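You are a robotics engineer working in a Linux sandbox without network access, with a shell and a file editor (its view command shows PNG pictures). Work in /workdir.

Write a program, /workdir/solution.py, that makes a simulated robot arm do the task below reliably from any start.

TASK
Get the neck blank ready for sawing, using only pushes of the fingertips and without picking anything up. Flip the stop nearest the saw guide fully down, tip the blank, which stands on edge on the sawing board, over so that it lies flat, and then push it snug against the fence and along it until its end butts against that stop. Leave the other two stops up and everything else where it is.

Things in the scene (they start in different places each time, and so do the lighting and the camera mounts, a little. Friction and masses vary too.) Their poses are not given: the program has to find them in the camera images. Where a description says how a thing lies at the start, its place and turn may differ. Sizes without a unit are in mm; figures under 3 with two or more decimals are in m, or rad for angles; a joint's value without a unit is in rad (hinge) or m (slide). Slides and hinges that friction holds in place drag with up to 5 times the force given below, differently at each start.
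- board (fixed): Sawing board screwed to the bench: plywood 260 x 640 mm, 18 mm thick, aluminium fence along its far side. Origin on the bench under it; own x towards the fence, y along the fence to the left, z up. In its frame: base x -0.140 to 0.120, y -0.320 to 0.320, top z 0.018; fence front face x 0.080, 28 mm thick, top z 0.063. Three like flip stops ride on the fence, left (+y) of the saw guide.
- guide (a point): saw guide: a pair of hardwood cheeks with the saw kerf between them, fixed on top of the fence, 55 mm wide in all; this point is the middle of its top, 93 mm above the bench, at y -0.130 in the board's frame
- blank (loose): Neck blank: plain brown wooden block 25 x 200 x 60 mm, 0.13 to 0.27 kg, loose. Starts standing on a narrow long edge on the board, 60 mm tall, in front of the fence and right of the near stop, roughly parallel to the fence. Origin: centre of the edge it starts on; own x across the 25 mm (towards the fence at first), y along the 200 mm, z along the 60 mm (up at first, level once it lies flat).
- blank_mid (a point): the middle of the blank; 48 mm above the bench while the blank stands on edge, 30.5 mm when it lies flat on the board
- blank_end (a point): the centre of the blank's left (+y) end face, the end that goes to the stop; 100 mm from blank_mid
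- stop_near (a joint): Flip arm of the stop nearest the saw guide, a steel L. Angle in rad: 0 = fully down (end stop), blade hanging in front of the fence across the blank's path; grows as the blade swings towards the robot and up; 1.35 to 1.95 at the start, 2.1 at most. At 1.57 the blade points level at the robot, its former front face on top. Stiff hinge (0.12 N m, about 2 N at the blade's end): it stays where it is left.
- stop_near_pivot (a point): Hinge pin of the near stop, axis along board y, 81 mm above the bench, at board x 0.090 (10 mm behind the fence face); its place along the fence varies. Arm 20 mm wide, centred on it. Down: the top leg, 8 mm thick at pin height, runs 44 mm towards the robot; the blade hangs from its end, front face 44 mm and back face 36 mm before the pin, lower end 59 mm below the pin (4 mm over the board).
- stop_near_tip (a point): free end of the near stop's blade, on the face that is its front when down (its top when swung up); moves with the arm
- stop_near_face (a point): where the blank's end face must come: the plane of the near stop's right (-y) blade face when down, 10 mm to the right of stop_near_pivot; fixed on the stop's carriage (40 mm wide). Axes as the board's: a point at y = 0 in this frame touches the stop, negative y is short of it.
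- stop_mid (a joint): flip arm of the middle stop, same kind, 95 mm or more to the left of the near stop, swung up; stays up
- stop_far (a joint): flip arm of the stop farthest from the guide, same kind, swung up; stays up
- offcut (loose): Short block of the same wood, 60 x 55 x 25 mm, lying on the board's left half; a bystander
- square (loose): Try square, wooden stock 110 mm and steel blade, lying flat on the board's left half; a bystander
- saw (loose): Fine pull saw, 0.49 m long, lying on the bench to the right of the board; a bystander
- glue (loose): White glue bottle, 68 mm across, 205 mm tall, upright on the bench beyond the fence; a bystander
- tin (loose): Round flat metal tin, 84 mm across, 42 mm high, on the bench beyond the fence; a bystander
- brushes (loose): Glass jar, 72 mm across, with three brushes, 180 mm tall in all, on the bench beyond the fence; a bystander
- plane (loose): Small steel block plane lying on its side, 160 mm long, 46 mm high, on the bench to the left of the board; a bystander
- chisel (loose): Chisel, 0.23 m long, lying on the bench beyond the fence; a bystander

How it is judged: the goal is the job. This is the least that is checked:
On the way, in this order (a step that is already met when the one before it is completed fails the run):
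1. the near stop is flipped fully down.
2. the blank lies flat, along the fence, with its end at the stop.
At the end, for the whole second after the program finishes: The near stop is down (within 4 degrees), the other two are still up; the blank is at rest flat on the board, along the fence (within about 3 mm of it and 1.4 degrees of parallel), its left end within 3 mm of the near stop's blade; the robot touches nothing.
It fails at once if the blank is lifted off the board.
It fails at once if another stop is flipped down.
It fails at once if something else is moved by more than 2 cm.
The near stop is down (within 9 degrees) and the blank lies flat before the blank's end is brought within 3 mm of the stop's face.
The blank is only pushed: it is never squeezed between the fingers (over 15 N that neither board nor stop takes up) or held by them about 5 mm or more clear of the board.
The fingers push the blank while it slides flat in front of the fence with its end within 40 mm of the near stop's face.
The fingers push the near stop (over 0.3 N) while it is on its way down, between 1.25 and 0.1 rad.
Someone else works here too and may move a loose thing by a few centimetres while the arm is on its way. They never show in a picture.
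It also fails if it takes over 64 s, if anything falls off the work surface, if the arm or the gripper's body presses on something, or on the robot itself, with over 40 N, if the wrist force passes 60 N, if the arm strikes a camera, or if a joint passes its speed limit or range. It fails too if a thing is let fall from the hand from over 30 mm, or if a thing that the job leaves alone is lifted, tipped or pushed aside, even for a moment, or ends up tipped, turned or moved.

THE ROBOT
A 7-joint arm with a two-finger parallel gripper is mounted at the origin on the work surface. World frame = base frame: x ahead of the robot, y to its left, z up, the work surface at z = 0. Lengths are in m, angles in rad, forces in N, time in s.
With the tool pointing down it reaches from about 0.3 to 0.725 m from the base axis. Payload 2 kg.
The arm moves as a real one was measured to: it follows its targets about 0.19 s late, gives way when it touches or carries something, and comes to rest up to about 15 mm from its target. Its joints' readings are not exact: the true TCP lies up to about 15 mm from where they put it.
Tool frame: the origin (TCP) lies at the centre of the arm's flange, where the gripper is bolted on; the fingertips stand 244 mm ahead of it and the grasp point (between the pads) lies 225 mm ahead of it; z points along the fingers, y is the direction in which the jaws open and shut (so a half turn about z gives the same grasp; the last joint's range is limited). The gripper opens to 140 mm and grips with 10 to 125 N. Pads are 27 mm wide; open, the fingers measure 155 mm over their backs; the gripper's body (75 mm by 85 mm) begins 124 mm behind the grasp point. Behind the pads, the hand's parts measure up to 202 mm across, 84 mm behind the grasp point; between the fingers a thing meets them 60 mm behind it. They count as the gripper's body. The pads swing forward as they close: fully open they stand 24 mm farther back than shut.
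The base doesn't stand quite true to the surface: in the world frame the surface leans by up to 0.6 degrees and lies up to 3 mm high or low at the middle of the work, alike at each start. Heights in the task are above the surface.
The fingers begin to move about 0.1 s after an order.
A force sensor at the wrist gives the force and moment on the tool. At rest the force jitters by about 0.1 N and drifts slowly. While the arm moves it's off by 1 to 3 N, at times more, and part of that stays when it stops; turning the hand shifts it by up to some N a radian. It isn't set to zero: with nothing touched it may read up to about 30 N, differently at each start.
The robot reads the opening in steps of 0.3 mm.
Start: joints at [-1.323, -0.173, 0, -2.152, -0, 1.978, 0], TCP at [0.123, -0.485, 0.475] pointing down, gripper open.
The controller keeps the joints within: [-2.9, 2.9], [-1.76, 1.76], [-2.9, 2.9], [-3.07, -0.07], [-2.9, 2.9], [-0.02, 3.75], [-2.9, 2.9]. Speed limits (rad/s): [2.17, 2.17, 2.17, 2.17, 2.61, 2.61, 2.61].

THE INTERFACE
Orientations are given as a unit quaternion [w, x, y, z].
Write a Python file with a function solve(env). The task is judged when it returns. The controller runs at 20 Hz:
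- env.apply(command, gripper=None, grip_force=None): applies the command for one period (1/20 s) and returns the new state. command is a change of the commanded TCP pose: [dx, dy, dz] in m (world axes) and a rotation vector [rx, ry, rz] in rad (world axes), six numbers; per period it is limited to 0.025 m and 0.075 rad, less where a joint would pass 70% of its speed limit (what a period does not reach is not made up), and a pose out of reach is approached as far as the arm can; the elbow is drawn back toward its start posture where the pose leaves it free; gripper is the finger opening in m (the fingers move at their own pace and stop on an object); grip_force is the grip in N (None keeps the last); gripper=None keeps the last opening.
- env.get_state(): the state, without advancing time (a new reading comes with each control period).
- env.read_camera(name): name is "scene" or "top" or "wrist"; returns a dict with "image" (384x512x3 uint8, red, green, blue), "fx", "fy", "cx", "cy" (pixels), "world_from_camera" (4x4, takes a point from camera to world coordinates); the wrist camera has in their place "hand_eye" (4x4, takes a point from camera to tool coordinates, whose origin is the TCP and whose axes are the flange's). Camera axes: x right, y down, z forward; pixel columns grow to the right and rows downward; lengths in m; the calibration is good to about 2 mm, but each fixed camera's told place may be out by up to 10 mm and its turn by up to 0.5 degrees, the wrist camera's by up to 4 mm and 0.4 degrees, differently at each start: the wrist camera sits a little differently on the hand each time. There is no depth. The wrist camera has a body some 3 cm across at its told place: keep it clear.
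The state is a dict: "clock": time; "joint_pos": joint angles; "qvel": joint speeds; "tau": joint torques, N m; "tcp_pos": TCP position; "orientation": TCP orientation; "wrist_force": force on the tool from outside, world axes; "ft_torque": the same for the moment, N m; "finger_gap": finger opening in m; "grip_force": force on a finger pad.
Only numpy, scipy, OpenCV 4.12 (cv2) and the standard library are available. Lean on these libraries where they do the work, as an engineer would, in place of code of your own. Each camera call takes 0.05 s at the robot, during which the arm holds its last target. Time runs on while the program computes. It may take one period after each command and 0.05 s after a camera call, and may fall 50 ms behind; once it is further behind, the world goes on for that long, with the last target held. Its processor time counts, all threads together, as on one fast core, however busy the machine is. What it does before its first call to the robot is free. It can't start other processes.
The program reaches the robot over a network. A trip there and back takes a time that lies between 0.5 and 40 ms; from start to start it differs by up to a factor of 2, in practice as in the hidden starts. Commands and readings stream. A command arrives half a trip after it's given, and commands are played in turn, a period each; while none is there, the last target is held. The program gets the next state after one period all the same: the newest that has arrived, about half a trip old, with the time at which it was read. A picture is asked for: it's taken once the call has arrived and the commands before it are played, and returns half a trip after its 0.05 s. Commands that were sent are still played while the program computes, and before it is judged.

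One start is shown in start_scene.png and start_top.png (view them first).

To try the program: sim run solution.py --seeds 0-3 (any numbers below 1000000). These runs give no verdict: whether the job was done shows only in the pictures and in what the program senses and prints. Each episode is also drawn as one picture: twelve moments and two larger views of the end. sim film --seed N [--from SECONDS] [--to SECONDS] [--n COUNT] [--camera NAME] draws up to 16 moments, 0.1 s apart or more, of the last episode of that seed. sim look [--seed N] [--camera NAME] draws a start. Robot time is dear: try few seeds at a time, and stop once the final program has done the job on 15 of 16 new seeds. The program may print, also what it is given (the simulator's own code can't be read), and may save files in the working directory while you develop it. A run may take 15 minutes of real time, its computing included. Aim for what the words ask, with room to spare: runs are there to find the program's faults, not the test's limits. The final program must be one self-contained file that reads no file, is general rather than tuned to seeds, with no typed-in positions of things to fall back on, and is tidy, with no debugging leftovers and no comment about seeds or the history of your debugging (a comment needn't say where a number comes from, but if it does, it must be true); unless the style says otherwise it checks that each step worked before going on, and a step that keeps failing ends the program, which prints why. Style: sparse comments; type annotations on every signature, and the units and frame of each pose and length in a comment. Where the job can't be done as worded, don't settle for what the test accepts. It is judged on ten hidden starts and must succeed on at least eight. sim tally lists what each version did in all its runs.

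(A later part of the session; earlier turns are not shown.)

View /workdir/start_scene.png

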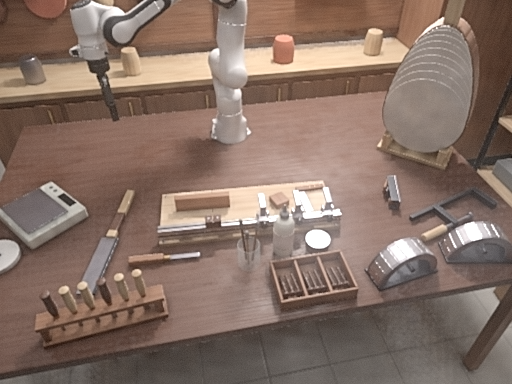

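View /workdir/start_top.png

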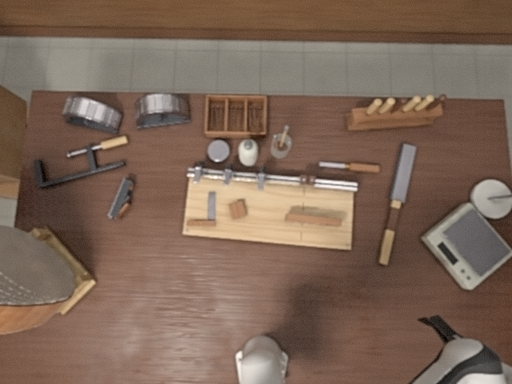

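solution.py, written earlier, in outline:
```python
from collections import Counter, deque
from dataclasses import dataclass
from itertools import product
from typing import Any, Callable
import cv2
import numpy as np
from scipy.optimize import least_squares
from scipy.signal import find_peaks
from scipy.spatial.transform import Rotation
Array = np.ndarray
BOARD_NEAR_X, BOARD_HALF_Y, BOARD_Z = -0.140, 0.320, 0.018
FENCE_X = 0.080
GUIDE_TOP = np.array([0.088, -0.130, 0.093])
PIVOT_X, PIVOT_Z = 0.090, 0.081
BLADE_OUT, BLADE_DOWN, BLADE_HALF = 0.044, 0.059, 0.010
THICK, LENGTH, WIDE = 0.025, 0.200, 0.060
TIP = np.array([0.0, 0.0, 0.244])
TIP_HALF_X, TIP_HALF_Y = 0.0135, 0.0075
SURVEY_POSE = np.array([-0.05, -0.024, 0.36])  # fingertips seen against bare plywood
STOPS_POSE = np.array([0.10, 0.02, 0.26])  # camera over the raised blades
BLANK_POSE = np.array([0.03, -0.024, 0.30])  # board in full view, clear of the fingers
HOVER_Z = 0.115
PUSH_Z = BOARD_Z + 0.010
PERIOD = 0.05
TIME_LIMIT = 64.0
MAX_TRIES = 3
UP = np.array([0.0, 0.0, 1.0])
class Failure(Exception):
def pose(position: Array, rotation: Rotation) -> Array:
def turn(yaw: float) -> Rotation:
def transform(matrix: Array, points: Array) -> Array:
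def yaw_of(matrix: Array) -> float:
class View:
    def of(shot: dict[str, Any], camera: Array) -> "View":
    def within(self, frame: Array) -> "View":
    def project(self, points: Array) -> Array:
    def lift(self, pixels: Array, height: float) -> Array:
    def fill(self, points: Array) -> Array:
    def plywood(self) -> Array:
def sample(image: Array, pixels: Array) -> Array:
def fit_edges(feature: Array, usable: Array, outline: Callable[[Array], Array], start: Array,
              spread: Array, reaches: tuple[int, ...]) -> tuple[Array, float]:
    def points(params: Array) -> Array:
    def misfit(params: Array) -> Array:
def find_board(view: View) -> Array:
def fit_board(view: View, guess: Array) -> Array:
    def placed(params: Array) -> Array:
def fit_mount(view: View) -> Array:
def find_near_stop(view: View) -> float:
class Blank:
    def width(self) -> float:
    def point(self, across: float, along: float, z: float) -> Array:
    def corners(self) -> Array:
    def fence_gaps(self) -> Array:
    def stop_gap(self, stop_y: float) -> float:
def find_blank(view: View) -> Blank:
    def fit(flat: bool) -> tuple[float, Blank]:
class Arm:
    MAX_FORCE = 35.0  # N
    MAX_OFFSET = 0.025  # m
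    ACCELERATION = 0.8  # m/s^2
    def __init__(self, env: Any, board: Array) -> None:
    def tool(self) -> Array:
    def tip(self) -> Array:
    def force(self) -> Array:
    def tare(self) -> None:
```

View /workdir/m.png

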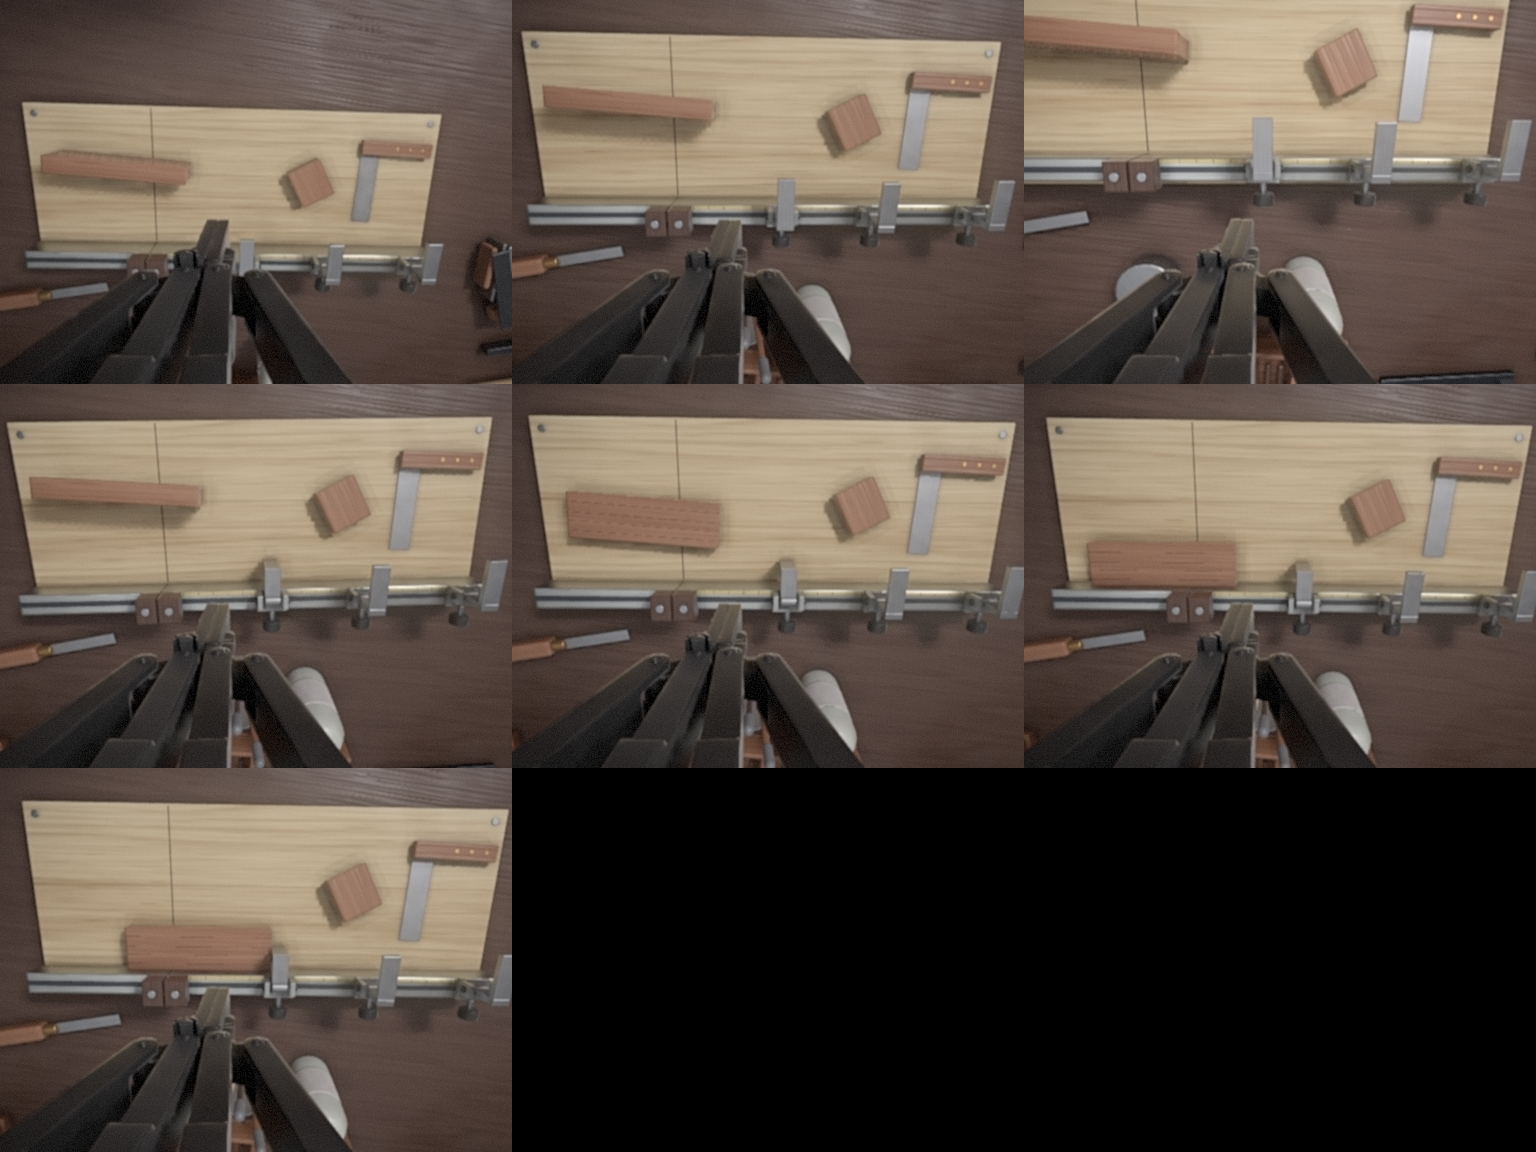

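```bash
cd /workdir; cat > t3.py <<'E'
import sys,pickle,glob,numpy as np,cv2
from solution import *
np.set_printoptions(precision=2,suppress=True,linewidth=160)
D=pickle.load(open(sorted(glob.glob('d/run_*'))[0],'rb'))
B=find_board(View.of(D['im'][0][1],D['im'][0][1]['world_from_camera']))
class E:
    def read_camera(s,n): return s.c
    def get_state(s): return s.s
j=Job.__new__(Job); j.env=E(); j.mount=None; j.arm=Arm.__new__(Arm)
for i,(n,c,s) in enumerate(D['im'][1:]):
    j.env.c,j.env.s=c,s; v=j.wrist_view()
    if i!=2: Bn=fit_board(v,B)
    if i<2: B=Bn
    w=v.within(Bn)
    ys=np.arange(-.145,-.115,.0001); P=np.stack(np.broadcast_arrays(np.arange(0.062,0.075,.001)[:,None] if i<5 else np.arange(-.05,0,.002)[:,None],ys,.018),-1)
    k=ys[sample(v.image[...,1],w.project(P)).mean(0).argmin()]
    print(i,Bn[:3,3]*1e3,Rotation.from_matrix(Bn[:3,:3]).as_euler('xyz',degrees=True),'kerf',k*1e3,s['joint_pos'],s['qvel'].max(), find_near_stop(w) if i<3 else '')
im=cv2.resize(c['image'][140:240,110:320,::-1],None,fx=7,fy=7,interpolation=cv2.INTER_CUBIC)
for p in w.project(find_blank(w).corners()): cv2.circle(im,tuple(np.round((p-[110,140]+.5)*7).astype(int)),3,(0,255,0),-1)
for p in w.project(np.array([[.046,y,z] for y in (.0185,.0385) for z in (.022,.085)]+[[.08,y,z] for y in (-.16,-.06,.06) for z in (.018,.063)])): cv2.circle(im,tuple(np.round((p-[110,140]+.5)*7).astype(int)),3,(0,0,255),-1)
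cv2.imwrite('m.png',im)
for t,g,o,Bw,z,s in D['log'][::6]:
    if 13<t<18.5 or 23.5<t<26.5 or 41<t<44 or 50<t<54.5:
        R=Rotation.from_matrix(Bw[:3,:3]).inv()*Rotation.from_quat(s['orientation'],scalar_first=True)*Rotation.from_rotvec([np.pi,0,0])
        print('%.1f'%t,R.as_rotvec(degrees=True),(s['wrist_force']-z)@Bw[:3,:3],s['ft_torque'],s['joint_pos'])
E
python3 t3.py
```

View /workdir/m.png

```text
0 [483.93  29.68   5.11] [-0.03 -0.3   6.24] kerf -126.30000000000204 [-0.33 -0.48  0.31 -2.09  0.15  1.65 -0.2 ] 0.16879611431855865 0.02650000000000012
1 [484.84  30.67   1.54] [-0.34 -0.42  6.  ] kerf -126.30000000000204 [-0.22 -0.14  0.21 -1.91  0.05  1.78 -0.14] 0.06991114323301494 0.02550000000000012
2 [484.84  30.67   1.54] [-0.34 -0.42  6.  ] kerf -124.0000000000023 [-0.06  0.09  0.16 -1.76 -0.    1.85 -0.01] 0.05056847538509444 0.028500000000000122
3 [484.37  31.77   0.96] [-0.46 -0.44  6.09] kerf -126.40000000000204 [ 0.07 -0.17 -0.05 -1.97 -0.    1.82 -0.07] 0.04807515613666994 
4 [484.92  32.16   1.93] [-0.47 -0.51  6.09] kerf -126.40000000000204 [-0.09 -0.16  0.11 -1.95  0.01  1.81 -0.1 ] 0.03768179534668812 
5 [484.65  31.8    1.21] [-0.45 -0.47  6.06] kerf -126.800000000002 [-0.12 -0.17  0.13 -1.97  0.01  1.82 -0.11] 0.030798229785247554 
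6 [484.82  32.25   2.  ] [-0.58 -0.72  6.09] kerf -127.30000000000194 [-0.12 -0.16  0.13 -1.96  0.    1.82 -0.11] 0.013221632697555148 
13.0 [0.28 0.64 0.62] [0.28 0.02 0.81] [-0.14 -0.04 -0.16] [ 0.03  0.07  0.08 -2.07 -0.    2.13  0.  ]
13.3 [0.25 1.06 0.67] [ 1.27  0.39 -0.65] [-0.14 -0.02 -0.16] [ 0.04  0.07  0.08 -2.12 -0.    2.16  0.  ]
13.6 [0.11 1.28 0.67] [ 0.45 -0.34 -0.72] [-0.13 -0.   -0.17] [ 0.05  0.04  0.07 -2.17 -0.    2.19  0.  ]
13.9 [-0.03  0.29  0.73] [2.43 0.53 2.74] [-0.03 -0.71 -0.16] [ 0.05  0.    0.06 -2.23 -0.    2.22  0.  ]
14.2 [-0.1  -0.52  0.79] [ 1.6  -0.01  6.54] [-0.02 -0.53 -0.16] [ 0.06 -0.02  0.06 -2.28 -0.    2.27  0.  ]
14.5 [-0.11 -0.19  0.84] [0.32 0.88 3.44] [-0.08 -0.13 -0.16] [ 0.07 -0.03  0.06 -2.35 -0.    2.32  0.  ]
14.8 [-0.1   0.02  0.84] [0.04 0.19 3.85] [-0.15  0.08 -0.15] [ 0.07 -0.02  0.05 -2.38 -0.    2.36  0.  ]
15.1 [0.   0.26 0.77] [-1.27 -0.74  3.81] [-0.25  0.43 -0.16] [ 0.07  0.01  0.05 -2.39 -0.    2.39  0.  ]
15.4 [0.12 0.6  0.73] [-2.2  -0.68  3.68] [-0.32  0.66 -0.16] [ 0.08  0.06  0.04 -2.38 -0.    2.43  0.  ]
15.7 [0.21 1.24 0.65] [-3.59  0.44  0.75] [-0.4   1.3  -0.14] [ 0.08  0.11  0.04 -2.35 -0.    2.43  0.  ]
16.0 [0.25 1.61 0.61] [-5.91 -0.59 -0.13] [-0.48  1.81 -0.13] [ 0.08  0.14  0.04 -2.32 -0.    2.43  0.  ]
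16.3 [0.27 1.84 0.59] [-6.68 -0.26 -2.11] [-0.56  2.37 -0.11] [ 0.09  0.16  0.03 -2.3  -0.    2.43  0.  ]
16.6 [0.26 2.77 0.58] [-10.44  -0.28  -4.58] [-0.64  3.02 -0.09] [ 0.09  0.17  0.03 -2.28 -0.    2.41  0.  ]
16.9 [0.25 3.81 0.57] [-12.14  -0.77  -6.25] [-0.8   3.44 -0.08] [ 0.09  0.19  0.03 -2.26 -0.    2.38  0.  ]
17.2 [0.22 4.48 0.57] [-12.59  -1.19  -7.27] [-1.01  3.59 -0.05] [ 0.09  0.19  0.03 -2.25 -0.    2.36  0.  ]
17.5 [0.2  4.43 0.62] [-9.91 -0.75 -6.6 ] [-0.87  3.   -0.08] [ 0.09  0.19  0.03 -2.25 -0.    2.35  0.  ]
17.8 [0.13 3.06 0.76] [-4.29  0.79 -2.92] [-0.34  1.55 -0.13] [ 0.1   0.14  0.03 -2.26 -0.    2.35  0.01]
18.1 [0.07 1.22 0.7 ] [0.83 0.35 0.75] [-0.12 -0.07 -0.16] [ 0.1   0.08  0.02 -2.29 -0.    2.36  0.01]
18.4 [0.04 1.05 0.54] [ 0.11 -0.03 -0.35] [-0.15  0.03 -0.16] [ 0.1   0.07  0.02 -2.36 -0.    2.4   0.01]
23.5 [0.   0.52 0.55] [ 0.35  0.63 -0.77] [-0.13  0.02 -0.15] [ 0.11  0.04  0.02 -2.36 -0.    2.39  0.01]
23.8 [0.04 0.53 0.52] [ 0.41  0.15 -0.49] [-0.13  0.03 -0.17] [ 0.11  0.08  0.02 -2.36 -0.    2.43  0.01]
24.1 [0.06 0.61 0.5 ] [-0.35  0.9  -0.02] [-0.13  0.02 -0.17] [ 0.11  0.11  0.02 -2.34 -0.    2.44  0.01]
24.4 [0.07 0.77 0.49] [-2.9   0.68  1.88] [-0.22  1.01 -0.14] [ 0.11  0.13  0.01 -2.33 -0.    2.44  0.01]
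24.7 [0.08 0.95 0.48] [-3.62  1.17  1.34] [-0.3   1.51 -0.13] [ 0.11  0.14  0.01 -2.32 -0.    2.44  0.01]
25.0 [0.08 1.37 0.47] [-9.79  0.56  4.18] [-0.48  3.05 -0.11] [ 0.11  0.15  0.01 -2.31 -0.    2.43  0.01]
25.3 [0.07 2.69 0.44] [-14.79   0.66   6.26] [-0.66  4.53 -0.08] [ 0.11  0.16  0.01 -2.28 -0.    2.39  0.01]
25.6 [0.07 3.74 0.43] [-14.87  -0.15   6.22] [-0.82  4.5  -0.05] [ 0.11  0.17  0.01 -2.26 -0.    2.37  0.01]
25.9 [0.07 3.77 0.44] [-8.37 -0.27  3.31] [-0.77  2.52 -0.09] [ 0.11  0.17  0.01 -2.26 -0.    2.37  0.01]
26.2 [0.07 2.66 0.46] [-2.16 -0.64 -1.3 ] [-0.56  0.73 -0.13] [ 0.11  0.16  0.01 -2.28 -0.    2.4   0.01]
41.0 [-0.24  0.49  0.18] [0.16 1.3  0.78] [-0.12  0.07 -0.16] [-0.26  0.02 -0.05 -2.5  -0.01  2.51 -0.41]
41.4 [-0.49  0.08  0.69] [-1.08  0.69  2.53] [-0.13  0.43 -0.16] [-0.26  0.05 -0.04 -2.45 -0.01  2.51 -0.41]
41.6 [-0.69 -0.3   1.04] [-1.78  0.51  0.29] [-0.14  0.43 -0.14] [-0.26  0.09 -0.03 -2.41 -0.01  2.51 -0.4 ]
42.0 [-0.81 -0.67  1.05] [-1.5   0.07  1.55] [-0.15  0.44 -0.16] [-0.26  0.13 -0.02 -2.36 -0.01  2.51 -0.39]
42.2 [-0.76 -0.68  1.  ] [-1.29 -0.03  1.44] [-0.17  0.42 -0.16] [-0.26  0.15 -0.01 -2.33 -0.01  2.5  -0.38]
42.5 [-0.67 -0.54  0.98] [-1.84  0.84  1.49] [-0.12  0.7  -0.17] [-0.26  0.16 -0.01 -2.32 -0.01  2.49 -0.38]
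42.9 [-0.46  0.02  0.86] [-4.73 -0.34  1.48] [-0.27  1.4  -0.16] [-0.26  0.17 -0.01 -2.3  -0.01  2.47 -0.38]
43.1 [-0.13  0.88  0.73] [-8.49 -0.13  2.89] [-0.55  2.53 -0.12] [-0.26  0.18 -0.01 -2.28 -0.01  2.45 -0.37]
43.5 [0.03 1.31 0.68] [-2.61 -0.39  0.4 ] [-0.49  0.7  -0.14] [-0.26  0.18 -0.01 -2.27 -0.01  2.44 -0.37]
43.8 [0.01 1.27 0.68] [-0.68 -0.12  0.76] [-0.15  0.13 -0.16] [-0.26  0.18 -0.01 -2.27 -0.01  2.44 -0.37]
50.1 [-0.31  0.89 -0.31] [ 0.11  0.01 -0.28] [-0.14  0.01 -0.16] [-0.38  0.38 -0.05 -1.94  0.01  2.31 -0.53]
50.4 [-0.18  1.03 -0.31] [ 0.32 -0.24  0.26] [-0.14  0.01 -0.16] [-0.38  0.4  -0.05 -1.94  0.01  2.33 -0.53]
50.7 [-0.05  0.93 -0.03] [-0.15 -0.18  0.57] [-0.17  0.02 -0.17] [-0.38  0.4  -0.04 -1.94  0.01  2.33 -0.53]
51.0 [0.33 0.81 0.75] [-0.15 -0.11  0.94] [-0.17  0.01 -0.16] [-0.38  0.4  -0.02 -1.96  0.01  2.34 -0.53]
51.3 [0.49 0.71 0.74] [0.31 0.26 0.03] [-0.37 -0.01 -0.16] [-0.37  0.37 -0.01 -1.99  0.01  2.35 -0.51]
51.6 [0.61 0.63 0.68] [-0.4  -0.48  0.34] [-0.37 -0.01 -0.17] [-0.36  0.35 -0.01 -2.02  0.01  2.36 -0.48]
51.9 [0.72 0.6  0.62] [-0.14 -1.1   0.22] [-0.4   0.   -0.16] [-0.34  0.33  0.   -2.05  0.01  2.37 -0.46]
52.2 [0.82 0.6  0.57] [-0.37 -0.92 -0.22] [-0.39 -0.   -0.16] [-0.32  0.32  0.01 -2.07  0.01  2.37 -0.44]
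52.5 [0.91 0.61 0.53] [-0.14 -0.5   0.33] [-0.36 -0.   -0.15] [-0.31  0.3   0.01 -2.09  0.01  2.38 -0.41]
52.8 [0.91 0.6  0.52] [-0.01 -0.53 -0.19] [-0.38 -0.01 -0.16] [-0.3   0.29  0.01 -2.11  0.01  2.38 -0.4 ]
53.1 [0.9  0.58 0.46] [-0.19 -0.52 -0.15] [-0.45  0.02 -0.15] [-0.29  0.29  0.02 -2.11  0.01  2.39 -0.39]
53.4 [0.69 0.52 0.46] [-0.65 -2.66  0.25] [-1.11  0.01 -0.12] [-0.28  0.29  0.02 -2.12  0.01  2.39 -0.39]
53.7 [0.25 0.42 0.44] [-0.79 -5.57 -0.05] [-2.17  0.06 -0.1 ] [-0.28  0.28  0.02 -2.12 -0.    2.4  -0.37]
54.0 [-0.35  0.32  0.38] [-0.48 -0.12  0.39] [-0.11  0.06 -0.18] [-0.28  0.28  0.01 -2.13 -0.02  2.41 -0.36]
54.3 [-0.37  0.33  0.31] [-0.03  0.13  0.54] [-0.11  0.03 -0.16] [-0.28  0.28  0.01 -2.13 -0.02  2.41 -0.36]
```

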